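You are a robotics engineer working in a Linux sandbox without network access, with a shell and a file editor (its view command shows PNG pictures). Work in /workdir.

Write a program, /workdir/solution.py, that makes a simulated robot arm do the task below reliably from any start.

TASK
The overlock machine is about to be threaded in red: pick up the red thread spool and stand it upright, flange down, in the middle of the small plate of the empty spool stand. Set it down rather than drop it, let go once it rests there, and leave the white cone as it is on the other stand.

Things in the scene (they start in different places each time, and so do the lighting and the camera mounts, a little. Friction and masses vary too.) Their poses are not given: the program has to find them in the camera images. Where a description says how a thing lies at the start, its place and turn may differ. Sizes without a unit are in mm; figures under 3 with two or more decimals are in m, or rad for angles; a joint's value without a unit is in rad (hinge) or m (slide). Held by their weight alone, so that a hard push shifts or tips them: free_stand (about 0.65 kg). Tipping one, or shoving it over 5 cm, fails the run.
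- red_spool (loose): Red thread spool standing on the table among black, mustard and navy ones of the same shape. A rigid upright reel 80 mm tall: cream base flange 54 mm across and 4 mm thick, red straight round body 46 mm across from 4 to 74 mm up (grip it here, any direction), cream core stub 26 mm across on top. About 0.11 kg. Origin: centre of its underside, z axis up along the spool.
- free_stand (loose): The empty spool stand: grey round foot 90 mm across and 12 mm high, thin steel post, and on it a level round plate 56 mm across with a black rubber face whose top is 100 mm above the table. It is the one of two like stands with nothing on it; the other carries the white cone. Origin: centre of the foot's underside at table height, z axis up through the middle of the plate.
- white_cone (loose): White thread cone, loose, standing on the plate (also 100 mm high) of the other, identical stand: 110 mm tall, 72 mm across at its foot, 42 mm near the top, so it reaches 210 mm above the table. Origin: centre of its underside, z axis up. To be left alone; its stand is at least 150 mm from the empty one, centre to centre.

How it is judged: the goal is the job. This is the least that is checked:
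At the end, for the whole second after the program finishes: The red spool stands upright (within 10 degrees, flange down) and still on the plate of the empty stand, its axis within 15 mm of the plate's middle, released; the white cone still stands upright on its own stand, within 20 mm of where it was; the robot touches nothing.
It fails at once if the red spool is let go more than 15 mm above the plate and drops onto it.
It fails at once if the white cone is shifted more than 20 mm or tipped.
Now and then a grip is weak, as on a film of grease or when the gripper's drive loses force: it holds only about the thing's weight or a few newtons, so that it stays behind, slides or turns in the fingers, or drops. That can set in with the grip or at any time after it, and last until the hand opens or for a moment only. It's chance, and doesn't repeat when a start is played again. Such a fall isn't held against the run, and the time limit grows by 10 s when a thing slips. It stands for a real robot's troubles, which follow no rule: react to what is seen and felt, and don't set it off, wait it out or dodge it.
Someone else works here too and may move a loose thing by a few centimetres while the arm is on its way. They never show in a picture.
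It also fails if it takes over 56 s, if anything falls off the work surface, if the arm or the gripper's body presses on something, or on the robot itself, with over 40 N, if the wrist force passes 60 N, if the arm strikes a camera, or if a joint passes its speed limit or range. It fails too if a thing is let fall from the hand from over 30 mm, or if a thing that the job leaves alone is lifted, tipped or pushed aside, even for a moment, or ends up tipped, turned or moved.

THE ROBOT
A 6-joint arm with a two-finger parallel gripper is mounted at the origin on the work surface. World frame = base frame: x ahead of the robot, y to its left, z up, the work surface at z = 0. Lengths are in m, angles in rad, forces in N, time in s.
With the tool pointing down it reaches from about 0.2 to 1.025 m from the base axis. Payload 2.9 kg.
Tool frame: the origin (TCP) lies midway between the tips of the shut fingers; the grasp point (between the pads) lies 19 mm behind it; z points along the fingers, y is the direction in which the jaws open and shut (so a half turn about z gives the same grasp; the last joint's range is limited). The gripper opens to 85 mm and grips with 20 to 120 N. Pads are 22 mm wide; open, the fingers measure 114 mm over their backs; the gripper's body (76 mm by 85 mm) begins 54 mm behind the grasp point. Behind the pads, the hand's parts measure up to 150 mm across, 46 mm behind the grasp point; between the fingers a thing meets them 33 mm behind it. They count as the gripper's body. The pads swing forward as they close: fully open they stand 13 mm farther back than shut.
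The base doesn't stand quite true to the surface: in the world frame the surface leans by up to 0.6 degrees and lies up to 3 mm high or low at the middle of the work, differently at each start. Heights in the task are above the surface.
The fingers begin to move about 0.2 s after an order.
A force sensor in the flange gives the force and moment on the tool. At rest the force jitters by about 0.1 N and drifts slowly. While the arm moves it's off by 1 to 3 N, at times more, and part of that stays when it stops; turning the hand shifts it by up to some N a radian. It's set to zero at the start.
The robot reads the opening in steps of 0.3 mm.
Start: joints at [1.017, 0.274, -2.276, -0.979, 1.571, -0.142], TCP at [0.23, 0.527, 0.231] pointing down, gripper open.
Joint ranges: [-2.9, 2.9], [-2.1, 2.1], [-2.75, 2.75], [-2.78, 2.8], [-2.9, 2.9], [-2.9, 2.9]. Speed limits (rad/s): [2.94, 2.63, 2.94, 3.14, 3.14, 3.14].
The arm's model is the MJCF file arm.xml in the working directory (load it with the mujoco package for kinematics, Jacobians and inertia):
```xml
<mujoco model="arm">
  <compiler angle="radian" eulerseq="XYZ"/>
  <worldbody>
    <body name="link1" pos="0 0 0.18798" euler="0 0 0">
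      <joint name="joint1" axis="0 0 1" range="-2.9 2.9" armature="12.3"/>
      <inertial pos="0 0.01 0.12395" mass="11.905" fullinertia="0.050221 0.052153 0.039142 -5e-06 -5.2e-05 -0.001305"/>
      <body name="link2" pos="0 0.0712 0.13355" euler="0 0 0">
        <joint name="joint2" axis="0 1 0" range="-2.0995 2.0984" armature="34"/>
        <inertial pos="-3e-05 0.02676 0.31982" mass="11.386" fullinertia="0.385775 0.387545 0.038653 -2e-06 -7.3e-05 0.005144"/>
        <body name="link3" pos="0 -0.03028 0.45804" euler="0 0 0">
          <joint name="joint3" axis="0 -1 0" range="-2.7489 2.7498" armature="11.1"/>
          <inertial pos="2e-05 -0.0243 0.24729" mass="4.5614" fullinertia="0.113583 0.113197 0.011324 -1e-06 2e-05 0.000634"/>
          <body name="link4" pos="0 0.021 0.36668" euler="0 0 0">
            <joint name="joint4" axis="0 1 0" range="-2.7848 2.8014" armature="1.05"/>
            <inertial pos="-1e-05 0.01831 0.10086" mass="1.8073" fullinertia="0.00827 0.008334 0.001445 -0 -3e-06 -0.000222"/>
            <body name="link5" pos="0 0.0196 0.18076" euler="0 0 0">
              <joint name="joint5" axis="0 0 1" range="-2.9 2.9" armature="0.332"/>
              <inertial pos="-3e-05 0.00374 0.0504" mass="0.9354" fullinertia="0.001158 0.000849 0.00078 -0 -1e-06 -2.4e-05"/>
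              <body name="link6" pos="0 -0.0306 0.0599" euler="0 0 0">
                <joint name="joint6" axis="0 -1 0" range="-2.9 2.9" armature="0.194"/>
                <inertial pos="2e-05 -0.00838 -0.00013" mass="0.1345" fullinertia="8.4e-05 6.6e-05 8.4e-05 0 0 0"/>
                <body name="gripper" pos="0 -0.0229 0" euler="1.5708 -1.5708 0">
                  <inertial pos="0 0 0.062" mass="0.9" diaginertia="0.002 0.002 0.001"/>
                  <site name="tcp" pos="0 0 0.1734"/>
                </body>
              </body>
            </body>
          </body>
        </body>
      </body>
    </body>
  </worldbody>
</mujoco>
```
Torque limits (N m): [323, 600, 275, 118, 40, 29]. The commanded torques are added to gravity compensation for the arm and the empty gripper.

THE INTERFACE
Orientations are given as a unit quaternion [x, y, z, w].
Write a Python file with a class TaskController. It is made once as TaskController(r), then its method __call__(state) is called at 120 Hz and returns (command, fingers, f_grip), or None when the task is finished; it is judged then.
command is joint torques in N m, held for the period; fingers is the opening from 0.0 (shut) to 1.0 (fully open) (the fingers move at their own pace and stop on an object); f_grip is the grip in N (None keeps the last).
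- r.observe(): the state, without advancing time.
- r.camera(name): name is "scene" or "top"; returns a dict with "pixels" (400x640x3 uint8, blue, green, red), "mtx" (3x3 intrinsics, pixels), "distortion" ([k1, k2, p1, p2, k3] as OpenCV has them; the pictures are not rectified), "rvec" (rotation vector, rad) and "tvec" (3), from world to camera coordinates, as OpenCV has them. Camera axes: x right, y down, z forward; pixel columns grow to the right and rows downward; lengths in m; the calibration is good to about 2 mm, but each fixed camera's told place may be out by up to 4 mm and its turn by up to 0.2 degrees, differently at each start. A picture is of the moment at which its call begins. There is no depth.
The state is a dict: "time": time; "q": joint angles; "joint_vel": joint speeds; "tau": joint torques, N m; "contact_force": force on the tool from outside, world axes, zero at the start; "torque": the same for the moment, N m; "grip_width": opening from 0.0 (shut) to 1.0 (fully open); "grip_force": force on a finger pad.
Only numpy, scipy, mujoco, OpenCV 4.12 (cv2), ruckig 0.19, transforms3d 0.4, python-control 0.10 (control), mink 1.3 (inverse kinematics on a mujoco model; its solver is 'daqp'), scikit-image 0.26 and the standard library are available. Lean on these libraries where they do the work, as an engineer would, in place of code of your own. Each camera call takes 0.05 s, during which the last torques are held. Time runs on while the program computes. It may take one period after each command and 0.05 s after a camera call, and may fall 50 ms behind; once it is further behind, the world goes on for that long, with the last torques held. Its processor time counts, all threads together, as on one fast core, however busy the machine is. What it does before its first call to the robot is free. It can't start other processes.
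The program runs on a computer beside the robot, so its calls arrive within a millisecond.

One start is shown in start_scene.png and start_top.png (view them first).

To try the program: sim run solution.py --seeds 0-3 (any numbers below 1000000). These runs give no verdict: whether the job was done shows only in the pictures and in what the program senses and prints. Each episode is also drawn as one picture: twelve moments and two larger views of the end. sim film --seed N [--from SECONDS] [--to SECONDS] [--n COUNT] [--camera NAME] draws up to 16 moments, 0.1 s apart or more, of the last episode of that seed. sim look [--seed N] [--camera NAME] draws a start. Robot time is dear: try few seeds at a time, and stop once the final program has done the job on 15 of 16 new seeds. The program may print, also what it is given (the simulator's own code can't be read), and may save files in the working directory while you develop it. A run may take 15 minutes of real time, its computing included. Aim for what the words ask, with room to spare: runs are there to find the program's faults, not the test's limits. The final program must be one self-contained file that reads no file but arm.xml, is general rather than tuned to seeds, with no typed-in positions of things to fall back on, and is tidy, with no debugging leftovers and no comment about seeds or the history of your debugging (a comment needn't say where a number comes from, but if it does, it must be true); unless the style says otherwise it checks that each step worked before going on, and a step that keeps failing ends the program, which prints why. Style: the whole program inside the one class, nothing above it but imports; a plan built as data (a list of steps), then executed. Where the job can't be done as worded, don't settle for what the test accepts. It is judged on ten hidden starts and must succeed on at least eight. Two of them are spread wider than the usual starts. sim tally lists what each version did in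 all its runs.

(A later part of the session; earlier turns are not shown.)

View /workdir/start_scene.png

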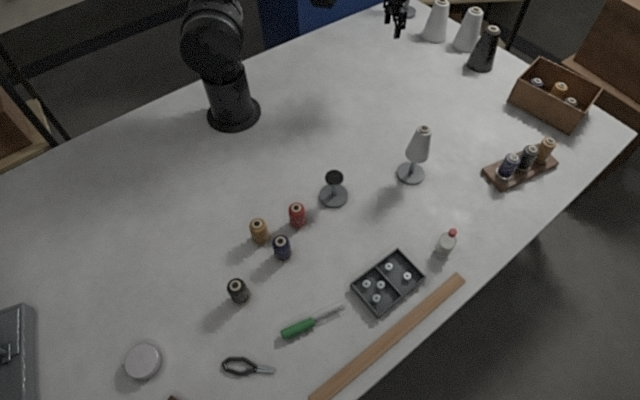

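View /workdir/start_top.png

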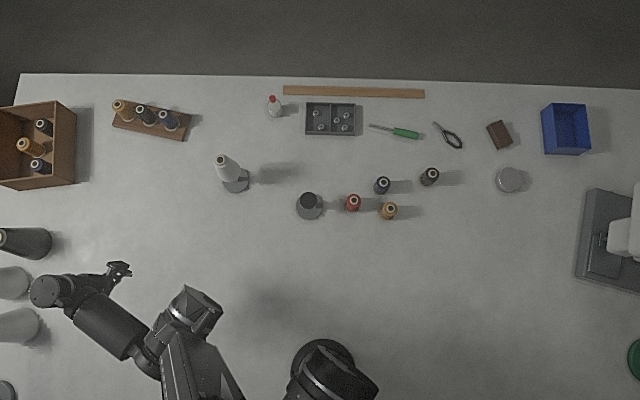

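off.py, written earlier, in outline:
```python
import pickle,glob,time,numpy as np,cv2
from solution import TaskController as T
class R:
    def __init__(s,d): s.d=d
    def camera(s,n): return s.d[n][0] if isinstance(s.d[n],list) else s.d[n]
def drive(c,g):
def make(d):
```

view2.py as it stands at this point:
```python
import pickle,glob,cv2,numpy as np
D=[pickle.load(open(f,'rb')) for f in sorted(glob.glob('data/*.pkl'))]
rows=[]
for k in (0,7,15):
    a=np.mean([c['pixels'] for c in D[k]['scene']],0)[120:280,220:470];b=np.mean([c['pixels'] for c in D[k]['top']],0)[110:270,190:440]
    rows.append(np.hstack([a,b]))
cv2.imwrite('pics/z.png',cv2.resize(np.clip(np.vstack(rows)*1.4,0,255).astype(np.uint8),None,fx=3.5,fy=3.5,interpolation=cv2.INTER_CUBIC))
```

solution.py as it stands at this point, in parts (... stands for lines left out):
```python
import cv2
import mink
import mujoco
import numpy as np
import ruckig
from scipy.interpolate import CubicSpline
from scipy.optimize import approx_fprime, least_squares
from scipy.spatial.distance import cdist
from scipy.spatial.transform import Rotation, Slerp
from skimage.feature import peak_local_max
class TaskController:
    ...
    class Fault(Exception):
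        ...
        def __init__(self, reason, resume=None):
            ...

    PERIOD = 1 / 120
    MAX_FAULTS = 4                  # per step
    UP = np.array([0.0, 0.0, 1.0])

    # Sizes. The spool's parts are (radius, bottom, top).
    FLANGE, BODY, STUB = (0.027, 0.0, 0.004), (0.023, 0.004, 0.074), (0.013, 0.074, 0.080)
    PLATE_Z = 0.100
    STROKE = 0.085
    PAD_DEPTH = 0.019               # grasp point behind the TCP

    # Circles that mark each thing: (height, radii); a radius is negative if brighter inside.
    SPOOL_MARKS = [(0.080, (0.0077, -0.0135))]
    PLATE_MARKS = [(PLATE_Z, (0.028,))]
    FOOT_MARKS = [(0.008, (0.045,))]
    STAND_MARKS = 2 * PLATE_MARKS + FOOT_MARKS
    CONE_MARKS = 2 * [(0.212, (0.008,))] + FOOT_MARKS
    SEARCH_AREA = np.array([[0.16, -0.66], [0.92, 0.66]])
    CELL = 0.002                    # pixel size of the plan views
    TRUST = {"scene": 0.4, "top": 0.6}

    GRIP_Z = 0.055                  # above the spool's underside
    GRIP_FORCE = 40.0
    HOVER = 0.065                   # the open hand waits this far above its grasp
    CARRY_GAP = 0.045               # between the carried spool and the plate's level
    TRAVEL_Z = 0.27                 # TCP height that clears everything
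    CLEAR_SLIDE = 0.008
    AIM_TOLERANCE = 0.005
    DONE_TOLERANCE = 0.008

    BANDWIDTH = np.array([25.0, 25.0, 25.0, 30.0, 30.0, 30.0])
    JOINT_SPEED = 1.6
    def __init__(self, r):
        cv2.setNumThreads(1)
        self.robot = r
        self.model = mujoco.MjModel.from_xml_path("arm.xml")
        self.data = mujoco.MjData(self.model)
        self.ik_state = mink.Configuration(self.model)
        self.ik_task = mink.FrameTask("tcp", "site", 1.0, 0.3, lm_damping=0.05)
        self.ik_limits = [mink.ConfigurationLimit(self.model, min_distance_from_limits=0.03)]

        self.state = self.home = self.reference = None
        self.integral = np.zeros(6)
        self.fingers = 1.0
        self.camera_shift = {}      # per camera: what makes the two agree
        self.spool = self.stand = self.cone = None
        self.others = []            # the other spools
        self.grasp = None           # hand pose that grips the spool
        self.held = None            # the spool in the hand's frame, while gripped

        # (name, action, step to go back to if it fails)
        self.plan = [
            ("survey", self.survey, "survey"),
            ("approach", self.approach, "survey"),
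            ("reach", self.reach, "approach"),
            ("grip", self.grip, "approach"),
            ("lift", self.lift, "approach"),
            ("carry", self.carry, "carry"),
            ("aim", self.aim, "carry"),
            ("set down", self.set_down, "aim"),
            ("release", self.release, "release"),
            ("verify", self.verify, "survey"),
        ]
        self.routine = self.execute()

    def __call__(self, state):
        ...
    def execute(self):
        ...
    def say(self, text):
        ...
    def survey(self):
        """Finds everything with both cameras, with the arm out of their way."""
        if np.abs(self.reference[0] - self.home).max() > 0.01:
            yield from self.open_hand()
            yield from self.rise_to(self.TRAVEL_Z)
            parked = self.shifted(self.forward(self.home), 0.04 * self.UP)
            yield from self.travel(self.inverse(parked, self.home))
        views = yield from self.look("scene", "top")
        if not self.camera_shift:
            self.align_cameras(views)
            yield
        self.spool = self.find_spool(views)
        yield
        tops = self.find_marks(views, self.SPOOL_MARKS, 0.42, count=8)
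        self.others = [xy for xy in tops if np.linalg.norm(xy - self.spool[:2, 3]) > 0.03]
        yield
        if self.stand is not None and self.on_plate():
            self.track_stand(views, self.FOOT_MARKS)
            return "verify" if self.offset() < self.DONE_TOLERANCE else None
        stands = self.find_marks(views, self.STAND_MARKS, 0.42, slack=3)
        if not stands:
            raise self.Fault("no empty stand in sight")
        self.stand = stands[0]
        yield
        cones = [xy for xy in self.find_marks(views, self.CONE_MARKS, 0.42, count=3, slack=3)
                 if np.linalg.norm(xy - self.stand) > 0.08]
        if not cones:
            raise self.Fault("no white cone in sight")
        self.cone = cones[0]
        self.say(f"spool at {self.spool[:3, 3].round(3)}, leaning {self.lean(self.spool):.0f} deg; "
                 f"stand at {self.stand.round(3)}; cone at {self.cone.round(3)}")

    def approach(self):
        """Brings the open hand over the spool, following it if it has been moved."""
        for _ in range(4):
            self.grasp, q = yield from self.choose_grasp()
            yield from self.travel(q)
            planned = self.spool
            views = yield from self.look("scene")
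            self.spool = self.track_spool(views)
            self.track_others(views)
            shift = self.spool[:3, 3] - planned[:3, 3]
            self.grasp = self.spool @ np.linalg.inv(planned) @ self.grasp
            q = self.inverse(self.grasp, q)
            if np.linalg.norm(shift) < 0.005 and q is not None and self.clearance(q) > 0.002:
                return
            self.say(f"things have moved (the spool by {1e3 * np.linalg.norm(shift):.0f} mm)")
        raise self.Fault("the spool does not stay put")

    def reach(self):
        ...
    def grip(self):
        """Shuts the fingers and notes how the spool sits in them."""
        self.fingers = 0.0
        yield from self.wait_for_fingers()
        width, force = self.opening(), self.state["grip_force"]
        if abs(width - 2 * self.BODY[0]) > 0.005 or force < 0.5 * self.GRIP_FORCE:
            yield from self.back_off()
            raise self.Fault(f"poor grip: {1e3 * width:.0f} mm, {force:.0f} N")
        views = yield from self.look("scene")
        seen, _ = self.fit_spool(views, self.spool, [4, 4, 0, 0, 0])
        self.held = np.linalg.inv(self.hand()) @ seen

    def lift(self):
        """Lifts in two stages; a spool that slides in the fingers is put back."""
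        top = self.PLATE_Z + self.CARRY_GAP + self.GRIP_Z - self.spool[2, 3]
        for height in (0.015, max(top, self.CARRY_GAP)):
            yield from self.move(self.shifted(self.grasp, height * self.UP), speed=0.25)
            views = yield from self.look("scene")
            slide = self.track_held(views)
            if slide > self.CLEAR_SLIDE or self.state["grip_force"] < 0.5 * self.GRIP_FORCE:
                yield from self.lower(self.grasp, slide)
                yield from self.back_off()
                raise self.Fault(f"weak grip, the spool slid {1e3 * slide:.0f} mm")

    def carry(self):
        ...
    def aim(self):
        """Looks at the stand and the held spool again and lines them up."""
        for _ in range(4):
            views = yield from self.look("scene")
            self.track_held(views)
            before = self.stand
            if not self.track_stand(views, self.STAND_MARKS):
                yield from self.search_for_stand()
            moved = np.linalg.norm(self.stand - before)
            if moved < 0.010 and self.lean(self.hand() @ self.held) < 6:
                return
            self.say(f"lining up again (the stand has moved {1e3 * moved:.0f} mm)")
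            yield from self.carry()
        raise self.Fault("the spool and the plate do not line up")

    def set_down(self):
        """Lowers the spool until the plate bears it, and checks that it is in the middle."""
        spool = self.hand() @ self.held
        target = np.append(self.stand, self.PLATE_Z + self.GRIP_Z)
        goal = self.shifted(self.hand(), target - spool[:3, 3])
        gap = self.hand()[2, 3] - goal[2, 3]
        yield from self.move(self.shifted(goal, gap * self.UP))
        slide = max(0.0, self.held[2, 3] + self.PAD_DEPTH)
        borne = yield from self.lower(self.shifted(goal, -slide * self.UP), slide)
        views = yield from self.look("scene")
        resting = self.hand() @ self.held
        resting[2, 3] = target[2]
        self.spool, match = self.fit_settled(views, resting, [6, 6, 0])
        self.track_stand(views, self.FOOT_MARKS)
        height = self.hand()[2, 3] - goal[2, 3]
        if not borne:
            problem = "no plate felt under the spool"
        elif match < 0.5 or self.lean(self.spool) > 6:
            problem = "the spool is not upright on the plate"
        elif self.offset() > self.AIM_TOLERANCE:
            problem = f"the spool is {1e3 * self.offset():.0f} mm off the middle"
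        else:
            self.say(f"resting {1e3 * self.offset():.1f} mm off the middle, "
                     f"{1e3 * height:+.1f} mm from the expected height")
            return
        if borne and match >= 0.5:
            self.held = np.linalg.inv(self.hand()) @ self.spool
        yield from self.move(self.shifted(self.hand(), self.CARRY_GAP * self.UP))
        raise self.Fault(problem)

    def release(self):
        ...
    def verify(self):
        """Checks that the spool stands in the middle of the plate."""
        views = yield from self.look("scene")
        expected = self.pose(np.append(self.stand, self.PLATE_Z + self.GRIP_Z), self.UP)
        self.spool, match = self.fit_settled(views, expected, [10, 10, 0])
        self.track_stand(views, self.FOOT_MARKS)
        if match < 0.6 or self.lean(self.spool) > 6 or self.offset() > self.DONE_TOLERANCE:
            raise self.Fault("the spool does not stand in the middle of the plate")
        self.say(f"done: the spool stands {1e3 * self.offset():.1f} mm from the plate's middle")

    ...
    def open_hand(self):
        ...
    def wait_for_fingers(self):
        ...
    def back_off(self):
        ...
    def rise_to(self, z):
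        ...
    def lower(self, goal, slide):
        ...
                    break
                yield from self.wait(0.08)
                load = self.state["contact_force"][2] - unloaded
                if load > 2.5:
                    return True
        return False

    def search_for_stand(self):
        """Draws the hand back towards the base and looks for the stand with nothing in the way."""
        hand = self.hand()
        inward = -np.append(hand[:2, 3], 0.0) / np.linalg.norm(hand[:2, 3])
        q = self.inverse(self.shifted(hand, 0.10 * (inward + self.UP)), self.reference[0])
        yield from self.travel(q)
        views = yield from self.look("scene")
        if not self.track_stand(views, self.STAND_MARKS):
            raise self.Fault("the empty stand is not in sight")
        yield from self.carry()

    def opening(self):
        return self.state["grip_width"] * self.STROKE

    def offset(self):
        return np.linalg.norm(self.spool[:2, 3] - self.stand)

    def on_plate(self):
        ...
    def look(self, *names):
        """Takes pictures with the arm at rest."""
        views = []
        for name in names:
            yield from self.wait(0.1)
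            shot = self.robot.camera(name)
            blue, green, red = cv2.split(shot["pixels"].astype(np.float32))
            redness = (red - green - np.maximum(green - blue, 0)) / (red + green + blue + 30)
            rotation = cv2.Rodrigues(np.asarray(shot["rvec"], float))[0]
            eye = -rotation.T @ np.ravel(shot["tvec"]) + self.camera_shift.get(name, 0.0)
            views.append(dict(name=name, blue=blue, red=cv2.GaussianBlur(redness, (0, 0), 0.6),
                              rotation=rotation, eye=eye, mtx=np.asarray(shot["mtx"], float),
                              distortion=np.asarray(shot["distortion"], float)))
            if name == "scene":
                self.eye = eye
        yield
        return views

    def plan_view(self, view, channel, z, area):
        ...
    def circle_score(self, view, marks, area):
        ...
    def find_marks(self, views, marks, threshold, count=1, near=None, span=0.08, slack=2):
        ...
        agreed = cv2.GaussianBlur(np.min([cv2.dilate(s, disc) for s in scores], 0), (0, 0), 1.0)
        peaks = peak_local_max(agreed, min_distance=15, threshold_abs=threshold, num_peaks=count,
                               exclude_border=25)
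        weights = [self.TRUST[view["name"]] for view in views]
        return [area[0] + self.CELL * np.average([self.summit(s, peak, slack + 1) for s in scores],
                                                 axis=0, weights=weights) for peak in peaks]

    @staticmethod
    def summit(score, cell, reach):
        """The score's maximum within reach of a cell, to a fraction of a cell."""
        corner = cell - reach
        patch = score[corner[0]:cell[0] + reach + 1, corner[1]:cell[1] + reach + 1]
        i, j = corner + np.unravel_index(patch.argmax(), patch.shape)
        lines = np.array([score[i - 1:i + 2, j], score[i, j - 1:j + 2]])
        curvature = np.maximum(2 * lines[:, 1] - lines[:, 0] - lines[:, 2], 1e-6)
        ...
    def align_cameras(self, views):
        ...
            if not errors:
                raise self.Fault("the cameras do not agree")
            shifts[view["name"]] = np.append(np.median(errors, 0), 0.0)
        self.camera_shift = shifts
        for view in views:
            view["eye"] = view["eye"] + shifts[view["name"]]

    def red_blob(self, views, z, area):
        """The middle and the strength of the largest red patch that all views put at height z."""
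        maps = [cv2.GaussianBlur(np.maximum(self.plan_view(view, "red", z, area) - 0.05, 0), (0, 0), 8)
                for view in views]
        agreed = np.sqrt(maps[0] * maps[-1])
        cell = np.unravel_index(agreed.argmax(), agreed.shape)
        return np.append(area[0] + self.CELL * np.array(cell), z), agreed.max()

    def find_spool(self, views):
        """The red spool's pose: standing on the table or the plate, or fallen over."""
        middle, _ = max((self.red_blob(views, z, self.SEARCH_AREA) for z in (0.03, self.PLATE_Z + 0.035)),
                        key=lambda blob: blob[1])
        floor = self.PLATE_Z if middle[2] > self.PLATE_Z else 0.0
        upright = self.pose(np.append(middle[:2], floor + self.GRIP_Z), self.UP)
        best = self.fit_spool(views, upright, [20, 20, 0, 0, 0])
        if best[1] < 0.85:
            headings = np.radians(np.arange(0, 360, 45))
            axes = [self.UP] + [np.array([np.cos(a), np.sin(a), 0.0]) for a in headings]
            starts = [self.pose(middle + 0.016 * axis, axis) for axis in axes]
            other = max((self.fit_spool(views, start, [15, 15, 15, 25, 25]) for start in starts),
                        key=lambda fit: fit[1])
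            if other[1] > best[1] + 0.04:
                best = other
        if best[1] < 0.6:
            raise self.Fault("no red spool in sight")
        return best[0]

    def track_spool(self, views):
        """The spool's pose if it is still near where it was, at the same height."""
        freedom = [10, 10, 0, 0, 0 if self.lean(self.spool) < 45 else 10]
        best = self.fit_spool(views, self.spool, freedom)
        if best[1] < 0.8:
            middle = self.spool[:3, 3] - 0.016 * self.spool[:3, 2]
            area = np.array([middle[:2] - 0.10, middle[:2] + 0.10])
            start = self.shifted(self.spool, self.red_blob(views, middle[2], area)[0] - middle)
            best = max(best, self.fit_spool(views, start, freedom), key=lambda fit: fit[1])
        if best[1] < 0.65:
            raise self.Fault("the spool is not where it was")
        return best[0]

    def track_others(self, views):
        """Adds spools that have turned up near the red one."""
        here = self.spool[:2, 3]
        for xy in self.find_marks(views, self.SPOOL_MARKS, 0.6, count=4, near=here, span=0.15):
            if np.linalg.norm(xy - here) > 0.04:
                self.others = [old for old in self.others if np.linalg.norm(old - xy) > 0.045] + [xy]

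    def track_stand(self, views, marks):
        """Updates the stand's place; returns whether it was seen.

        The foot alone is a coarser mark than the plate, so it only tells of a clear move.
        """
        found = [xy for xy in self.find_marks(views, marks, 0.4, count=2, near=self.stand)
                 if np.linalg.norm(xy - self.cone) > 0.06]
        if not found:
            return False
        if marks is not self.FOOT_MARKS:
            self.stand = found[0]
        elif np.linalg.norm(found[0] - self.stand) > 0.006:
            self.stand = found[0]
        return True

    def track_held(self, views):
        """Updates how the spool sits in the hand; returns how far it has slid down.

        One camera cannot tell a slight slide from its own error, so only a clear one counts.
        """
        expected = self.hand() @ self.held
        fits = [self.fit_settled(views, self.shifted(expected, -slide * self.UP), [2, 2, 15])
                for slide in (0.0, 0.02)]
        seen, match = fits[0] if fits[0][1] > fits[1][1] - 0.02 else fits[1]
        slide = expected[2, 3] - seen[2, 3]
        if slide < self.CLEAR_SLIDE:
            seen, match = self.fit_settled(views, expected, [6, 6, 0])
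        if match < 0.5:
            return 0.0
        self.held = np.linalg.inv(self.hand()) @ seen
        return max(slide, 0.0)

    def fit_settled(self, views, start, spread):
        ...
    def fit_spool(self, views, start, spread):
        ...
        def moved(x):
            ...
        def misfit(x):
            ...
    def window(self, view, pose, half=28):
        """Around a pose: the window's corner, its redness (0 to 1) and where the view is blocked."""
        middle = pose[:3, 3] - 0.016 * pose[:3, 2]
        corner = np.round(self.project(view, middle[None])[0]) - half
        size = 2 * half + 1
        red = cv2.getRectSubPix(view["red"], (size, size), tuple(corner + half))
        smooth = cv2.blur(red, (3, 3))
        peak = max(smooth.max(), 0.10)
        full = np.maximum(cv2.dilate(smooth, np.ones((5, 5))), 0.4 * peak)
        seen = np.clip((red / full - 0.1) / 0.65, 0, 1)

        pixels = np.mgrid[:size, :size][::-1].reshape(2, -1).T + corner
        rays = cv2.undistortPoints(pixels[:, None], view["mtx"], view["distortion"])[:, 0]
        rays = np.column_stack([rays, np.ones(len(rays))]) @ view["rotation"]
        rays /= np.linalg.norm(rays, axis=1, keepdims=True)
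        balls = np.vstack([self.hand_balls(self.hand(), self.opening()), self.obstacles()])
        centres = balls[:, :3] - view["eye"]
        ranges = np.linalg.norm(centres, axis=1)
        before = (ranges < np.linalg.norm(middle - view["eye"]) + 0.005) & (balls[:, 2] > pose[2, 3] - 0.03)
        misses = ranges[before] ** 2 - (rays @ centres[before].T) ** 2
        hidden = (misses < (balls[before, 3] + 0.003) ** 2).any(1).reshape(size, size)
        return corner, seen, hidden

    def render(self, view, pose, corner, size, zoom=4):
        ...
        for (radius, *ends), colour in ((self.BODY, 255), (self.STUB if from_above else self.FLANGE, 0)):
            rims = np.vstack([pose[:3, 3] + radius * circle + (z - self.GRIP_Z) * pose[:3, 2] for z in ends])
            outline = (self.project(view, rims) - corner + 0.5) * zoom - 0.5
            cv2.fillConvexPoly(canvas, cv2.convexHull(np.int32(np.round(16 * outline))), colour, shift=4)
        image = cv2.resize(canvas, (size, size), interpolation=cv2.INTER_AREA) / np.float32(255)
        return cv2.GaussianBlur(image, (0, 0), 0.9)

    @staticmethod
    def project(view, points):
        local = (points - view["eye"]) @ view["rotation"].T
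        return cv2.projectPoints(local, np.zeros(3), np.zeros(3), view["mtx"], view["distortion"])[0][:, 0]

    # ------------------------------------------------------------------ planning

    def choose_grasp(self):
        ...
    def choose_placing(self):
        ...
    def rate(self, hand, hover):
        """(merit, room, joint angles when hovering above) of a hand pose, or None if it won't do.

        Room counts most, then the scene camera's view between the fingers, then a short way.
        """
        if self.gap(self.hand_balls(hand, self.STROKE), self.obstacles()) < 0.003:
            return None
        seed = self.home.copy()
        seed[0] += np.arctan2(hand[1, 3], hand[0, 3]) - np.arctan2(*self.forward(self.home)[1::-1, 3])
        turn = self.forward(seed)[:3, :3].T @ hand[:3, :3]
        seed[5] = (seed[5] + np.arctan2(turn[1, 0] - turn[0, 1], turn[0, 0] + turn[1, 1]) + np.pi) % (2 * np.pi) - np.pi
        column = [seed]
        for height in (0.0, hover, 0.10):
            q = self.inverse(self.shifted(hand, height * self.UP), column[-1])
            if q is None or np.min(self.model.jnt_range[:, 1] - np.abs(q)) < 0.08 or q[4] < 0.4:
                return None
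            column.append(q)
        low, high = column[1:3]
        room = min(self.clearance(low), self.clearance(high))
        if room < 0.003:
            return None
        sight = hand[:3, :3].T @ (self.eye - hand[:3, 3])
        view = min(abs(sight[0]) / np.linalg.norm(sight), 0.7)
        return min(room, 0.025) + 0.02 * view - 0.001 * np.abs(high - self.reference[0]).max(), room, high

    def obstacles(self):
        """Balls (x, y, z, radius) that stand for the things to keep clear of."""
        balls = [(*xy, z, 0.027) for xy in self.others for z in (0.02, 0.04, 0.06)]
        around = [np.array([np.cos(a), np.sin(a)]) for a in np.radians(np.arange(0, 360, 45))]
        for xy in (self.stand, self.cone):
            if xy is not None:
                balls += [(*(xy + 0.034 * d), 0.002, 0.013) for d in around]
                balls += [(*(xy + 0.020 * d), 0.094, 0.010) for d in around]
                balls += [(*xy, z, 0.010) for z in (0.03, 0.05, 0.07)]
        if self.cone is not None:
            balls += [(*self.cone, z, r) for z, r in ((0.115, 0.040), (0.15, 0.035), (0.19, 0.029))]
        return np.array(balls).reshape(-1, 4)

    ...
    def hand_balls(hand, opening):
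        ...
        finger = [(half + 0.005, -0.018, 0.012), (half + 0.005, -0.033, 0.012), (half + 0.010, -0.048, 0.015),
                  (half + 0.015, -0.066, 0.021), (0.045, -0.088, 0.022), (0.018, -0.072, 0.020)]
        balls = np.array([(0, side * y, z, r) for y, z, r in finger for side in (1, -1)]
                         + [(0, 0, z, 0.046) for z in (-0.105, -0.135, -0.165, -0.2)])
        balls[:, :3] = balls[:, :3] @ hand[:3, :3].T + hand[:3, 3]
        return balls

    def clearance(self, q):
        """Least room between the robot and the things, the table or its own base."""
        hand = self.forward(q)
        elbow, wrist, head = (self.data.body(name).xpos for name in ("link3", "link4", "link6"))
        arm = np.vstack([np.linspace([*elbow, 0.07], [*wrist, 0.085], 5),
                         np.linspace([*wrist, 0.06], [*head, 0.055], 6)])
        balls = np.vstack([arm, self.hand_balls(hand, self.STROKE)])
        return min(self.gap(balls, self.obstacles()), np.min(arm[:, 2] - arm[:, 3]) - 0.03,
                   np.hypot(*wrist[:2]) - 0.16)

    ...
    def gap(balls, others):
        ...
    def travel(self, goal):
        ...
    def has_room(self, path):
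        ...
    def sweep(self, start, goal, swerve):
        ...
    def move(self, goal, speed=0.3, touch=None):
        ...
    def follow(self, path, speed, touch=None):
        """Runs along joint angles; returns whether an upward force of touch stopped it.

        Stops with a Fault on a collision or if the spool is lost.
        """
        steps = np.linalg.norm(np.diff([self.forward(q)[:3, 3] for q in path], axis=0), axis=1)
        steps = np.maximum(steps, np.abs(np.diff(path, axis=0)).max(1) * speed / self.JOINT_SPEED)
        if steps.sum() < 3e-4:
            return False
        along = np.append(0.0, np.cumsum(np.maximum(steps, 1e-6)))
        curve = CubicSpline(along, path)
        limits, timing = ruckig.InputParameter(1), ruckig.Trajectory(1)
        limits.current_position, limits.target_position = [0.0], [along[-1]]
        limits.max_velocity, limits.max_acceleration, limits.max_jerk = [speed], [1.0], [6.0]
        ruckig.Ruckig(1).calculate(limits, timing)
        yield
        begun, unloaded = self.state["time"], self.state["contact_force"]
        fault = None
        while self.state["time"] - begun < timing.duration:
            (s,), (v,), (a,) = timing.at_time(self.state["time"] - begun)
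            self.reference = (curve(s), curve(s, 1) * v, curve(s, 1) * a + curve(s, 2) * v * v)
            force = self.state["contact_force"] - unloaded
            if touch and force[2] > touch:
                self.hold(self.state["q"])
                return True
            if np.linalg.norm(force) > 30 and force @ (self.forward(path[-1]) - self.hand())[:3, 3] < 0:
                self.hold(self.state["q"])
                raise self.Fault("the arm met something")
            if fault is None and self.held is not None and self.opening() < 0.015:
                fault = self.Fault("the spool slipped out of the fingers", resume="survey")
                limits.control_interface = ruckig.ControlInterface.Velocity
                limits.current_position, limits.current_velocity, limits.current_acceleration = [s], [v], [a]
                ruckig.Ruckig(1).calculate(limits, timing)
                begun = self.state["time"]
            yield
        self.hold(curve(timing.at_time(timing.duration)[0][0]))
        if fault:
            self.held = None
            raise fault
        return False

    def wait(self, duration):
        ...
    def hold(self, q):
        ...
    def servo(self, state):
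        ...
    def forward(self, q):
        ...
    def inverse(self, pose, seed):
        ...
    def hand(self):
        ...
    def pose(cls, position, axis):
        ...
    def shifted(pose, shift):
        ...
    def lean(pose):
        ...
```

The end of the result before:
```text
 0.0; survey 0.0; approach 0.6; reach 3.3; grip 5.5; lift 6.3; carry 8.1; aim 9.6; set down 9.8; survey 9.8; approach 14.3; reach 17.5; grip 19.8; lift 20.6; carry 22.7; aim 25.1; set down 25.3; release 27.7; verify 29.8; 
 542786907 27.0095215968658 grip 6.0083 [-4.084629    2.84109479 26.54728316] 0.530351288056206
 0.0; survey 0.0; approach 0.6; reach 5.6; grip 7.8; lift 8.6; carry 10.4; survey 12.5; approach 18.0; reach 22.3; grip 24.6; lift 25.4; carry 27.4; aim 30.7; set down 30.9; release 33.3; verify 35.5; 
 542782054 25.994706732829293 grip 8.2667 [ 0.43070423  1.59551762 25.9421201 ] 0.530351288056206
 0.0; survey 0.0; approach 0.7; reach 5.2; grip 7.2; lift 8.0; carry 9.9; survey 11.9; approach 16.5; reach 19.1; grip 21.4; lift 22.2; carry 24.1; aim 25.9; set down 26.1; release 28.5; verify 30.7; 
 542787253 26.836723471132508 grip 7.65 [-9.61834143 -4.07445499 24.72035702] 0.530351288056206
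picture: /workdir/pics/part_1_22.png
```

```bash
cd /workdir; cat > off5.py <<'E'
from off import *
import sys
rows=[]
for id in sys.argv[1:]:
    L,P=pickle.load(open(f'log/{id}.pkl','rb'))
    t=np.array([s['time'] for n,s,f in L])
    for i in np.where(np.diff(t)>.1)[0]: print('gap',L[i][0],round(t[i],2),round(t[i+1]-t[i],2),'dq',L[i+1][1]['q']-L[i][1]['q'],'F',L[i+1][1]['contact_force'],np.abs([l[1]['contact_force'] for l in L[i:i+20]]).max())
    S=[p for p in P if p[0]=='survey'][2:4]
    c=make({p[1]:p[2] for p in S}|{'st':S[0][3]}); c.camera_shift=S[0][7]; v=drive(c,c.look('scene','top'))
    p=c.find_spool(v); a=p[:3,2].copy(); a[2]=0; a/=np.linalg.norm(a); row=[]
    for st in (c.pose(p[:3,3],a),c.pose(p[:3,3]-.032*a,-a)):
        f,m=c.fit_spool(v,st,[15,15,15,25,25]); print(id,a,m,c.lean(f))
        for w in v:
            co,seen,h=c.window(w,p); r=c.render(w,f,co,57)
            row.append(np.dstack([r,seen*.5+r*.5,seen])*255)
    for w,s in zip(v,S): row.append(cv2.getRectSubPix(s[2]['pixels'],(57,57),tuple(c.window(w,p)[0]+28))*1.5)
    rows.append(np.hstack(row))
cv2.imwrite('pics/z.png',cv2.resize(np.clip(np.vstack(rows),0,255).astype(np.uint8),None,fx=5,fy=5,interpolation=2))
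E
OMP_NUM_THREADS=1 python off5.py 542786907 542782054 542787253
```

View /workdir/pics/z.png

```text
gap survey 0.42 0.11 dq [ 0.  0.  0.  0. -0. -0.] F [0.028 0.046 0.205] 0.32146652715177076
gap survey 13.63 0.38 dq [ 0.  0. -0. -0.  0.  0.] F [0.499 0.065 0.081] 0.902055037570911
gap survey 14.02 0.14 dq [-0. -0. -0. -0. -0. -0.] F [0.892 0.013 0.094] 0.902055037570911
gap survey 14.16 0.11 dq [ 0.  0.  0.  0. -0.  0.] F [0.739 0.2   0.17 ] 0.902055037570911
gap lift 22.56 0.1 dq [ 0. -0.  0. -0.  0.  0.] F [-1.728 -2.016 -1.818] 2.137548333504321
542786907 [1.    0.006 0.   ] 0.9831755418422878 98.96185774283539
542786907 [1.    0.006 0.   ] 0.9566676828009454 78.39978963735527
gap survey 0.35 0.12 dq [-0.  0. -0. -0. -0. -0.] F [ 0.132 -0.055 -0.248] 0.3212416672678061
gap survey 17.3 0.39 dq [-0.  0. -0.  0. -0.  0.] F [0.477 0.16  0.051] 0.6537238795221884
gap survey 17.7 0.14 dq [ 0. -0.  0. -0.  0. -0.] F [ 0.517 -0.067 -0.272] 0.6537238795221884
gap survey 17.84 0.12 dq [ 0.  0.  0.  0. -0. -0.] F [0.462 0.124 0.126] 0.6537238795221884
542782054 [ 0.297 -0.955  0.   ] 0.9768756919413367 93.55981622763488
542782054 [ 0.297 -0.955  0.   ] 0.9462175382500683 87.39627302231699
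gap survey 0.34 0.11 dq [-0.  0.  0.  0.  0.  0.] F [ 0.288 -0.058  0.026] 0.2907779788016847
gap survey 0.45 0.12 dq [-0.  0. -0. -0. -0. -0.] F [0.043 0.21  0.017] 0.2907779788016847
gap survey 15.97 0.31 dq [-0. -0.  0.  0. -0.  0.] F [-0.342  0.047 -0.379] 0.4813608701323848
gap survey 16.28 0.14 dq [-0. -0. -0.  0. -0.  0.] F [-0.064  0.127 -0.142] 0.4813608701323848
542787253 [-0.553 -0.833  0.   ] 0.9880552243590661 93.88234258067226
542787253 [-0.553 -0.833  0.   ] 0.9863369433445136 90.96268120524428
```

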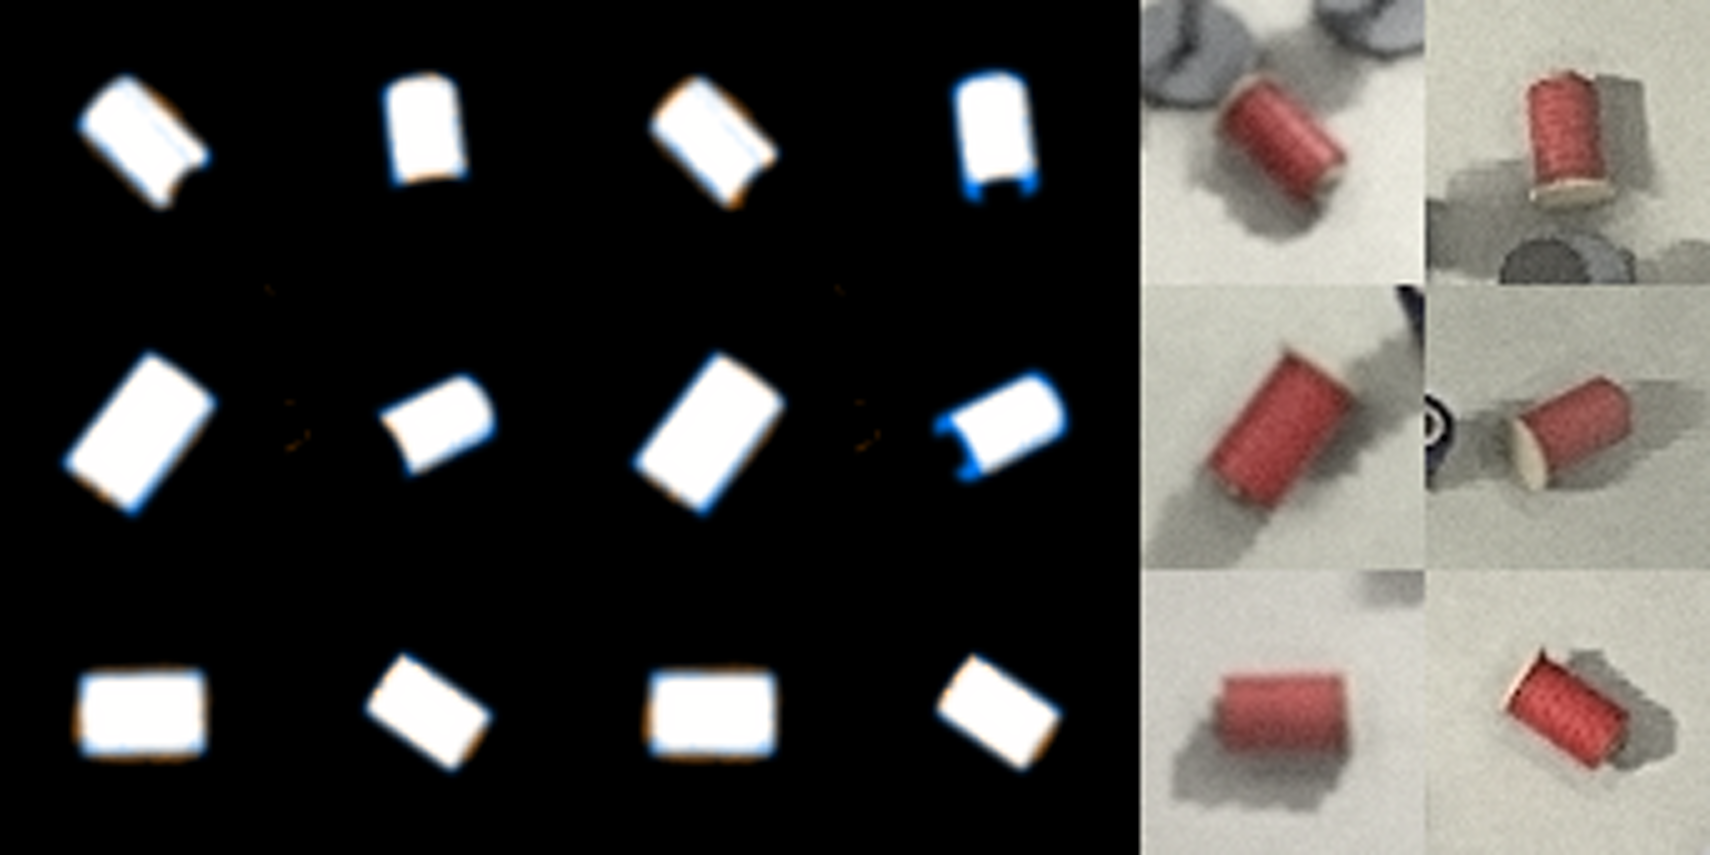

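```bash
cd /workdir; cat > off6.py <<'E'
from off import *
import sys
rows=[]
for id in sys.argv[1:]:
    L,P=pickle.load(open(f'log/{id}.pkl','rb'))
    S=[p for p in P if p[0]=='survey'][2:4]
    c=make({p[1]:p[2] for p in S}|{'st':S[0][3]}); c.camera_shift=S[0][7]; v=drive(c,c.look('scene','top'))
    p=c.find_spool(v); row=[]
    for w,s in zip(v,S):
        im=cv2.getRectSubPix(s[2]['pixels'],(57,57),tuple(c.window(w,p)[0]+28)).astype(np.float32); b,g,r=cv2.split(cv2.GaussianBlur(im,(0,0),.8))
        y=(g-b)/(g+b+r+30); y-=np.median(y)
        row+=[im*1.5,np.dstack([128+y*3000]*3)]
    rows.append(np.hstack(row))
cv2.imwrite('pics/z.png',cv2.resize(np.clip(np.vstack(rows),0,255).astype(np.uint8),None,fx=5,fy=5,interpolation=2))
L,P=pickle.load(open('log/542786907.pkl','rb'))
for n,s,f in L:
    if 9.2<s['time']<9.95 or np.linalg.norm(s['contact_force'])>9: print(n,round(s['time'],3),s['contact_force'].round(1),round(s['grip_width']*85),round(s['grip_force']))
E
OMP_NUM_THREADS=1 python off6.py 542786907 542782054 542787253
```

View /workdir/pics/z.png

```text
grip 6.008 [-4.1  2.8 26.5] 45 30
grip 6.017 [-1.5 -2.4 12.8] 45 39
grip 6.025 [-1.5 -1.9 13.2] 45 39
grip 6.033 [-2.5 -1.8 10.2] 45 39
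carry 9.208 [-0.2 -1.1 -1.2] 45 41
carry 9.217 [-0.2 -0.2 -1. ] 45 41
carry 9.225 [-0.5 -1.  -1.2] 45 41
carry 9.233 [-0.4 -0.9 -1.3] 45 41
carry 9.242 [-0.7 -1.1 -1.7] 45 41
carry 9.25 [-0.7 -1.1 -0.3] 45 41
carry 9.258 [-1.1 -1.  -0.6] 45 41
carry 9.267 [-0.7 -1.7 -0.4] 45 41
carry 9.275 [-0.9 -1.8 -0.4] 45 41
carry 9.283 [-0.9 -1.6 -0.9] 45 41
carry 9.292 [-1.4 -1.9 -0.8] 45 41
carry 9.3 [-0.8 -1.7 -0.4] 45 41
carry 9.308 [-0.6 -1.6 -0.6] 45 41
carry 9.317 [-1.  -1.  -0.6] 45 12
carry 9.325 [-1.  -0.9  0.5] 46 0
carry 9.333 [-0.9 -1.5  0.7] 47 0
carry 9.342 [-1.1 -1.4  0.9] 48 0
carry 9.35 [-1.3 -1.1  0.6] 50 0
carry 9.358 [-1.  -1.3  0.3] 51 0
carry 9.367 [-1.3 -1.   0.2] 52 0
carry 9.375 [-1.  -1.1  0.4] 53 0
carry 9.383 [-0.6 -1.4  0.4] 54 0
carry 9.392 [-0.8 -1.1  0.3] 56 0
carry 9.4 [-0.8 -1.7 -0.2] 57 0
carry 9.408 [-0.9 -1.8 -0.4] 58 0
carry 9.417 [-1.1 -1.7 -0.3] 59 0
carry 9.425 [-1.  -1.4 -0.4] 59 0
carry 9.433 [-1.  -1.5  0. ] 59 0
carry 9.442 [-0.9 -1.5 -0.2] 59 0
carry 9.45 [-0.8 -1.9 -0.2] 60 0
carry 9.458 [-0.8 -2.1  0. ] 59 0
carry 9.467 [-0.8 -1.9  0.5] 58 0
carry 9.475 [-3.  -4.1  1.5] 57 2
carry 9.483 [-0.7 -2.1  0.4] 56 0
carry 9.492 [-0.5 -1.6  0.4] 55 0
carry 9.5 [-0.5 -1.9  0.5] 54 0
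carry 9.508 [-0.7 -2.1  0.3] 52 0
carry 9.517 [-0.6 -2.   0. ] 51 0
carry 9.525 [-0.7 -1.7  0. ] 50 0
carry 9.533 [-0.7 -2.1  0.2] 49 0
carry 9.542 [-0.8 -1.9  0.2] 48 0
carry 9.55 [-0.9 -1.9  0.1] 46 0
carry 9.558 [-0.6 -1.8  0.3] 45 0
carry 9.567 [-0.6 -2.2 -0.1] 44 0
carry 9.575 [-0.6 -1.9  0.2] 43 0
carry 9.583 [-0.7 -2.2  0.1] 41 0
carry 9.592 [-0.7 -2.3  0.2] 40 0
aim 9.6 [-0.6 -2.3  0.1] 39 0
aim 9.608 [-0.5 -2.4 -0.1] 38 0
aim 9.617 [-0.6 -2.4  0.1] 36 0
aim 9.625 [-0.6 -2.4  0.1] 35 0
aim 9.633 [-0.6 -2.4 -0. ] 34 0
aim 9.642 [-0.6 -2.2 -0. ] 33 0
aim 9.65 [-0.7 -2.3 -0. ] 31 0
aim 9.658 [-0.6 -2.4  0.1] 30 0
aim 9.667 [-0.5 -2.4  0.3] 29 0
aim 9.675 [-1.5 -2.8  0.3] 28 0
aim 9.683 [-0.8 -2.1  0.3] 26 0
aim 9.692 [-0.7 -2.   0.3] 25 0
aim 9.75 [-1.3 -2.   3.3] 16 8
set down 9.808 [-3.2 -1.7 -0.2] 8 0
set down 9.817 [-5.7 -2.9 -4. ] 6 0
set down 9.825 [ 0.9 -1.7  2.4] 5 0
set down 9.833 [ 2.2 -1.6  3.5] 4 0
survey 9.842 [-0.9 -2.8 -1.1] 3 0
survey 9.85 [-2.7 -2.7 -3.2] 2 0
survey 9.858 [-1.1 -1.8 -0.9] 1 0
survey 9.867 [ 0.2 -1.7  1.2] 0 0
survey 9.875 [-0.1 -2.2  0.1] 0 0
survey 9.883 [-1.  -2.1 -1. ] 0 0
survey 9.892 [-1.  -2.2 -1. ] 0 0
survey 9.9 [-0.4 -2.   0. ] 0 0
survey 9.908 [-0.1 -2.1  0.1] 0 0
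survey 9.917 [-0.5 -2.2 -0.2] 0 0
survey 9.925 [-0.7 -2.1 -0.3] 0 0
survey 9.933 [-0.3 -2.2 -0.6] 0 0
survey 9.942 [-0.5 -2.  -0.3] 0 0
grip 20.258 [-0.5 -1.7 17.9] 45 39
grip 20.267 [-0.1 -1.3  9.1] 45 39
grip 20.275 [ 1.2 -0.8 12. ] 45 39
grip 20.283 [ 1.4 -1.2 13.3] 45 39
grip 20.292 [ 0.5 -1.2 12.9] 45 39
grip 20.3 [-0.3 -1.7 12.3] 45 39
grip 20.308 [-0.5 -2.  12.4] 45 39
grip 20.317 [-0.7 -2.  12.4] 45 39
grip 20.325 [-0.9 -1.8 12.1] 45 39
grip 20.333 [-0.7 -1.9 12.1] 45 39
grip 20.342 [-0.9 -1.9 12.4] 45 39
grip 20.35 [-0.7 -1.7 12.1] 45 39
grip 20.358 [-0.6 -2.  12.1] 45 39
grip 20.367 [-0.9 -2.  12.3] 45 39
grip 20.375 [-1.  -2.  12.4] 45 39
grip 20.383 [-0.8 -1.9 12.2] 45 39
grip 20.392 [-0.8 -2.  12.5] 45 39
grip 20.4 [-0.7 -2.  12.4] 45 39
grip 20.408 [-0.7 -1.8 12.2] 45 39
grip 20.417 [-0.7 -2.  12.1] 45 39
grip 20.425 [-0.8 -2.  12.2] 45 39
grip 20.433 [-0.8 -2.  12.3] 45 39
grip 20.442 [-0.8 -2.  12.5] 45 39
grip 20.45 [-0.7 -2.1 12.4] 45 39
grip 20.458 [-0.9 -2.  12.3] 45 39
grip 20.467 [-0.8 -2.  12.2] 45 39
grip 20.475 [-0.9 -2.1 12.3] 45 39
grip 20.483 [-0.8 -2.  12.2] 45 39
grip 20.492 [-0.8 -2.  12.2] 45 39
grip 20.5 [-0.8 -2.1 12.2] 45 39
grip 20.508 [-0.7 -2.  12.4] 45 39
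grip 20.517 [-0.7 -2.1 12.3] 45 39
grip 20.575 [-1.  -2.1 12.2] 45 39
lift 20.583 [-0.9 -2.1 12.3] 45 39
lift 20.592 [-0.8 -2.  12.2] 45 39
lift 20.6 [-0.5 -2.  12.4] 45 39
lift 20.608 [-0.7 -1.9 12.5] 45 39
lift 20.617 [-0.7 -2.2 12.4] 45 39
lift 20.625 [-0.9 -2.2 12.2] 45 39
lift 20.633 [-0.5 -2.  12.4] 45 39
lift 20.642 [-0.9 -2.  12.3] 45 39
lift 20.65 [-0.9 -1.9 12.1] 45 39
lift 20.658 [-0.7 -2.  12.3] 45 39
lift 20.667 [-0.5 -2.  12.2] 45 39
lift 20.675 [-0.8 -1.8 12.4] 45 39
lift 20.683 [-0.7 -2.2 12.3] 45 39
lift 20.692 [-0.5 -2.2 11.6] 45 39
set down 27.417 [ 1.  -5.6  8.4] 45 41
set down 27.425 [ 0.9 -6.1  7.6] 45 41
```

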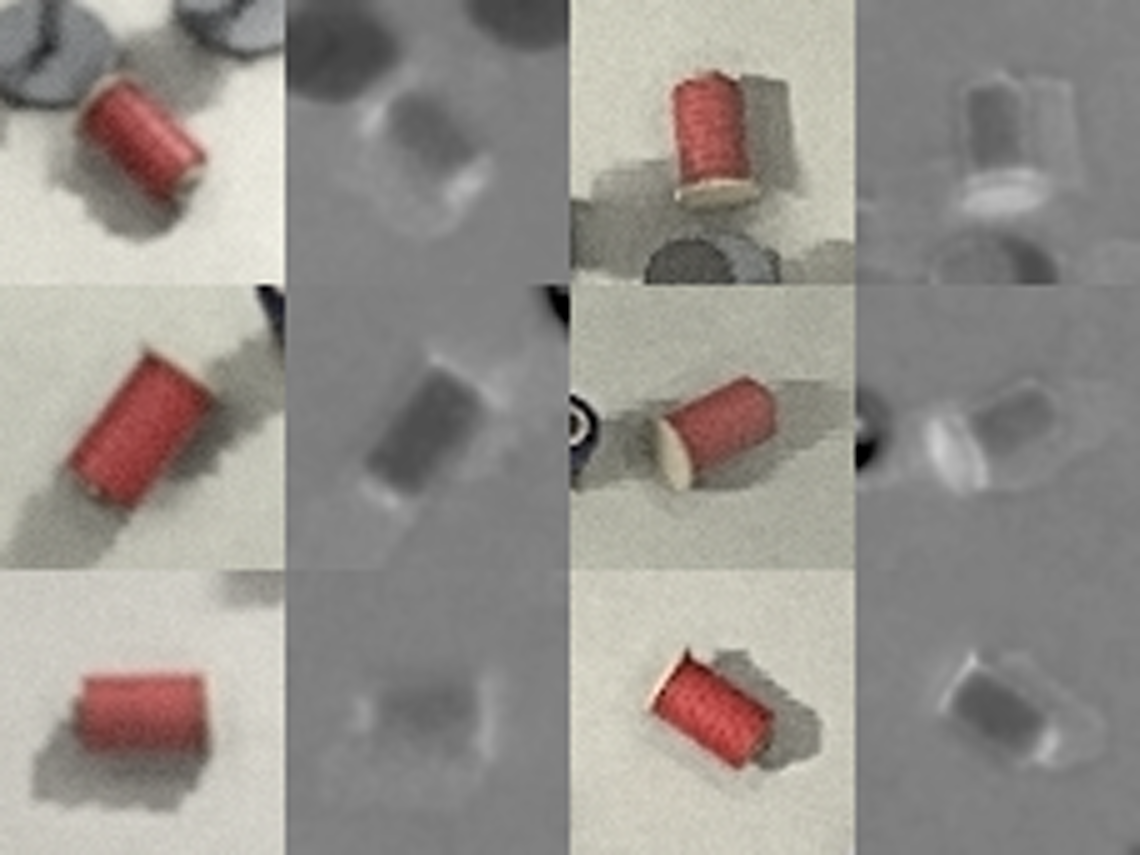

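```bash
cd /workdir; python - <<'E'
s=open('solution.py').read()
def rep(a,b):
    global s
    assert s.count(a)==1,(s.count(a),a); s=s.replace(a,b)
def block(a,b,new):
    global s
    i=s.index(a);j=s.index(b,i); s=s[:i]+new+s[j:]
rep("    GRIP_FORCE = 40.0\n","    GRIP_FORCE = 40.0\n    SQUEEZE = 0.032                 # opening ordered when gripping: too wide to pinch the core stub\n")
rep("        self.fingers = 0.0\n","        self.fingers = self.SQUEEZE / self.STROKE\n")
rep("self.opening() < 0.015","self.opening() < self.SQUEEZE + 0.005")
rep("        self.state = self.home = self.reference = None\n","        self.state = self.home = self.reference = None\n        self.eye = None             # where the scene camera is\n")
block("        if np.abs(self.reference[0] - self.home)","        views = yield","""        if self.spool is not None:
            yield from self.open_hand()
            yield from self.park()
""")
block("        stands = self.find_marks(views, self.STAND_MARKS","        self.say(f\"spool at","""        self.locate_stand(views)
        yield
        self.locate_cone(views)
""")
rep("""                raise self.Fault(f"weak grip, the spool slid {1e3 * slide:.0f} mm")
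""","""                raise self.Fault(f"weak grip, the spool slid {1e3 * slide:.0f} mm")
        self.track_stand(views, self.STAND_MARKS)
""")
block("            if not self.track_stand(views, self.STAND_MARKS):\n                yield from self.search","            moved = np","""            if not self.track_stand(views, self.STAND_MARKS):
                self.say("the stand is hidden; moving aside to look for it")
                yield from self.park()
                self.locate_stand((yield from self.look("scene", "top")))
                yield from self.carry()
                return
""")
block("    def search_for_stand","    def opening","""    def park(self):
        \"\"\"Takes the arm out of both cameras' way, to just above where it started.\"\"\"
        yield from self.rise_to(self.TRAVEL_Z)
        parked = self.forward(self.home)
        parked[2, 3] = self.TRAVEL_Z
        yield from self.travel(self.inverse(parked, self.home))

""")
block("        expected = self.pose(np.append(self.stand, self.PLATE_Z + self.GRIP_Z), self.UP)\n        self.spool, match","        self.say(f\"done","""        self.track_stand(views, self.FOOT_MARKS)
        expected = self.pose(np.append(self.stand, self.PLATE_Z + self.GRIP_Z), self.UP)
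        self.spool, match = self.fit_settled(views, expected, [10, 10, 0])
        core = [(self.PLATE_Z + z, radii) for z, radii in self.SPOOL_MARKS]
        tops = self.find_marks(views, core, 0.35, near=self.spool[:2, 3], span=0.012)
        if match < 0.6 or not tops:
            raise self.Fault("the spool does not stand upright on the plate")
        self.spool[:2, 3] = tops[0]
        if self.offset() > self.DONE_TOLERANCE:
            raise self.Fault(f"the spool stands {1e3 * self.offset():.0f} mm off the middle")
""")
rep("""        self.track_stand(views, self.FOOT_MARKS)
            return "verify" if self.offset() < self.DONE_TOLERANCE else None""","""        self.track_stand(views, self.FOOT_MARKS)
            return "verify" if self.offset() < self.AIM_TOLERANCE else None""")
rep("""            redness = (red - green - np.maximum(green - blue, 0)) / (red + green + blue + 30)
""","""            total = red + green + blue + 30
            redness = (red - green - np.maximum(green - blue, 0)) / total
""")
rep("""red=cv2.GaussianBlur(redness, (0, 0), 0.6),
""","""red=cv2.GaussianBlur(redness, (0, 0), 0.6),
                              cream=cv2.GaussianBlur((green - blue) / total, (0, 0), 0.8),
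""")
rep("    def red_blob(","""    def find_one(self, views, marks, avoid):
        \"\"\"Where both views show the marks, or else where one shows them beyond doubt.\"\"\"
        for used, threshold in [(views, 0.42)] + [([view], 0.62) for view in views[::-1]]:
            for xy in self.find_marks(used, marks, threshold, count=3, slack=3):
                if all(np.linalg.norm(xy - taken) > 0.05 for taken in avoid):
                    return xy
        return None

    def locate_stand(self, views):
        \"\"\"Finds the empty stand, as the scene camera sees it, since that camera guides the placing.\"\"\"
        stand = self.find_one(views, self.STAND_MARKS, self.others)
        if stand is None:
            raise self.Fault("no empty stand in sight")
        closer = self.find_marks(views[:1], self.STAND_MARKS, 0.5, near=stand, span=0.012)
        self.stand = closer[0] if closer else stand

    def locate_cone(self, views):
        cone = self.find_one(views, self.CONE_MARKS, self.others + [self.stand, self.spool[:2, 3]])
        if cone is None:
            raise self.Fault("no white cone in sight")
        self.cone = cone

    def red_blob(""")
block("        if best[1] < 0.85:\n            headings","    def track_spool",'''        if best[1] < 0.85:
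            headings = np.radians(np.arange(0, 360, 45))
            axes = [self.UP] + [np.array([np.cos(a), np.sin(a), 0.0]) for a in headings]
            fits = [self.fit_spool(views, self.pose(middle + self.MIDDLE * axis, axis), [15, 15, 15, 25, 25])
                    for axis in axes]
            other = max(fits, key=lambda fit: fit[1] + 2 * self.flange_evidence(views, fit[0]))
            if other[1] > best[1] + 0.04:
                best = other
        pose, match = best
        if match < 0.6:
            raise self.Fault("no red spool in sight")
        if abs(self.lean(pose) - self.LYING_LEAN) < 10 and pose[2, 3] < 0.030:
            heading, lean = np.arctan2(pose[1, 2], pose[0, 2]), np.radians(self.LYING_LEAN)
            axis = np.array([np.cos(heading) * np.sin(lean), np.sin(heading) * np.sin(lean), np.cos(lean)])
            pose = self.pose(np.append(pose[:2, 3], max(pose[2, 3], self.BODY[0])), axis)
        return pose

    def flange_evidence(self, views, pose):
        """How much creamier the flange's two visible corners are than those of the other end."""
        evidence = 0.0
        for view in views:
            across = np.cross(pose[:3, 2], view["eye"] - pose[:3, 3])
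            across /= np.linalg.norm(across)
            for z, sign in ((0.001, 1), (0.077, -1)):
                corners = (pose[:3, 3] + (z - self.GRIP_Z) * pose[:3, 2]
                           + np.outer([-0.025, -0.021, 0.021, 0.025], across))
                pixels = np.float32(self.project(view, corners))[None]
                evidence += sign * cv2.remap(view["cream"], pixels, None, cv2.INTER_LINEAR).mean()
        return evidence / len(views)

''')
s=s.replace("0.016 *","self.MIDDLE *")
rep("    GRIP_FORCE = 40.0\n","    MIDDLE = 0.016                  # from there down to the middle of the red body\n    GRIP_FORCE = 40.0\n")
rep("    PLATE_Z = 0.100\n","    LYING_LEAN = 93.3               # degrees; on its side it rests on the flange's rim\n    PLATE_Z = 0.100\n")
block("    def track_others","    def track_held",'''    def track_others(self, views):
        """Updates the places of the spools near the red one, and of the cone."""
        here = self.spool[:2, 3]
        for xy in self.find_marks(views, self.SPOOL_MARKS, 0.6, count=4, near=here, span=0.15):
            if np.linalg.norm(xy - here) > 0.04:
                self.others = [old for old in self.others if np.linalg.norm(old - xy) > 0.045] + [xy]
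        cones = self.find_marks(views, self.CONE_MARKS, 0.7, near=self.cone, span=0.06)
        if cones and np.linalg.norm(cones[0] - self.cone) > 0.01:
            self.cone = cones[0]

    def track_stand(self, views, marks):
        """Returns whether the stand is seen, and updates its place if it has clearly moved."""
        faint = self.find_marks(views, marks, 0.33, near=self.stand, span=0.06)
        if faint and np.linalg.norm(faint[0] - self.stand) < 0.007:
            return True
        clear = self.find_marks(views, marks, 0.52, near=self.stand, span=0.06)
        if clear:
            self.stand = clear[0]
        return bool(clear)

''')
rep("""        balls = np.vstack([self.hand_balls(self.hand(), self.opening()), self.obstacles()])
""","""        balls = np.vstack([self.hand_balls(self.hand(), self.opening()), self.arm_balls(self.state["q"]),
                           self.obstacles()])
""")
block("        sight = hand[:3, :3].T","    def obstacles",'''        sight = self.eye - (hand[:3, 3] + (0.02 - hover) * self.UP)
        view = min(abs(sight @ hand[:3, 0]) / np.linalg.norm(sight), 0.7)
        beam = np.column_stack([self.eye - np.outer(np.linspace(0.2, 1, 30), sight), np.full(30, 0.02)])
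        blocked = min(self.gap(self.arm_balls(q), beam) for q in (low, high)) < 0
        way = np.abs(high - self.reference[0]).max()
        return min(room, 0.025) + 0.02 * view - 0.02 * blocked - 0.001 * way, room, high

''')
block("    def clearance","    @staticmethod\n    def gap",'''    def arm_balls(self, q):
        """Balls that stand for the forearm and the wrist; the wrist joint is the fifth."""
        self.forward(q)
        elbow, wrist, head = (self.data.body(name).xpos for name in ("link3", "link4", "link6"))
        return np.vstack([np.linspace([*elbow, 0.08], [*wrist, 0.085], 5),
                          np.linspace([*wrist, 0.06], [*head, 0.055], 6)])

    def clearance(self, q):
        """Least room between the robot and the things, the table or its own base."""
        arm = self.arm_balls(q)
        balls = np.vstack([arm, self.hand_balls(self.forward(q), self.STROKE)])
        return min(self.gap(balls, self.obstacles()), np.min(arm[:, 2] - arm[:, 3]) - 0.03,
                   np.hypot(*arm[4, :2]) - 0.16)

''')
open('solution.py','w').write(s)
E
cat > off7.py <<'E'
from off import *
T.say=lambda s,t:None
for id in ['542786907','542782054','542787253']:
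    L,P=pickle.load(open(f'log/{id}.pkl','rb'))
    S=[p for p in P if p[0]=='survey'][2:4]
    c=make({p[1]:p[2] for p in S}|{'st':S[0][3]}); c.camera_shift=S[0][7]; v=drive(c,c.look('scene','top'))
    p=c.find_spool(v); print(p[:3,2],c.flange_evidence(v,p),[c.flange_evidence([w],p) for w in v])
for f in sorted(glob.glob('data/*.pkl')):
    d=pickle.load(open(f,'rb')); c=make(d); drive(c,c.survey()); v=drive(c,c.look('scene','top'))
    print(len(c.others),[(best(c,[w],m,count=1,slack=3),best(c,[w],m,count=2,slack=3),round(np.linalg.norm(c.find_marks([w],m,.3)[0]-t),3).item()) for m,t in((c.STAND_MARKS,c.stand),(c.CONE_MARKS,c.cone)) for w in v])
E
OMP_NUM_THREADS=1 python off7.py
```

```text
[ 0.998  0.006 -0.058] 0.008216744 [np.float32(0.004888594), np.float32(0.011544894)]
[ 0.297 -0.953 -0.058] 0.008926721 [np.float32(0.006269235), np.float32(0.011584207)]
[-0.553 -0.832 -0.058] 0.0062431674 [np.float32(0.004410049), np.float32(0.008076286)]
3 [(0.8, 0.42, 0.0), (0.7, 0.45, 0.003), (0.82, 0.55, 0.001), (0.73, 0.57, 0.0)]
3 [(0.7, 0.41, 0.0), (0.73, 0.51, 0.001), (0.55, 0.51, 0.009), (0.65, 0.5, 0.006)]
3 [(0.82, 0.4, 0.0), (0.77, 0.45, 0.004), (0.82, 0.52, 0.001), (0.8, 0.52, 0.001)]
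3 [(0.73, 0.45, 0.0), (0.72, 0.58, 0.001), (0.75, 0.57, 0.002), (0.78, 0.5, 0.001)]
3 [(0.79, 0.48, 0.0), (0.74, 0.59, 0.003), (0.73, 0.58, 0.002), (0.69, 0.51, 0.001)]
3 [(0.7, 0.41, 0.0), (0.71, 0.5, 0.001), (0.71, 0.55, 0.001), (0.7, 0.54, 0.001)]
3 [(0.77, 0.44, 0.0), (0.76, 0.52, 0.005), (0.7, 0.52, 0.002), (0.78, 0.61, 0.002)]
3 [(0.71, 0.44, 0.0), (0.73, 0.62, 0.002), (0.72, 0.55, 0.001), (0.76, 0.5, 0.001)]
3 [(0.72, 0.44, 0.0), (0.69, 0.54, 0.003), (0.63, 0.52, 0.0), (0.7, 0.53, 0.0)]
3 [(0.78, 0.43, 0.0), (0.73, 0.47, 0.003), (0.78, 0.55, 0.001), (0.68, 0.5, 0.0)]
3 [(0.73, 0.42, 0.0), (0.67, 0.52, 0.006), (0.7, 0.55, 0.003), (0.7, 0.52, 0.002)]
3 [(0.8, 0.46, 0.0), (0.69, 0.48, 0.006), (0.8, 0.55, 0.002), (0.75, 0.52, 0.002)]
3 [(0.79, 0.41, 0.0), (0.72, 0.54, 0.003), (0.79, 0.57, 0.001), (0.73, 0.52, 0.0)]
3 [(0.7, 0.4, 0.0), (0.72, 0.52, 0.001), (0.61, 0.52, 0.002), (0.69, 0.48, 0.001)]
3 [(0.77, 0.47, 0.0), (0.73, 0.54, 0.001), (0.84, 0.52, 0.001), (0.65, 0.48, 0.001)]
3 [(0.77, 0.38, 0.0), (0.7, 0.59, 0.005), (0.71, 0.48, 0.002), (0.72, 0.55, 0.001)]
```

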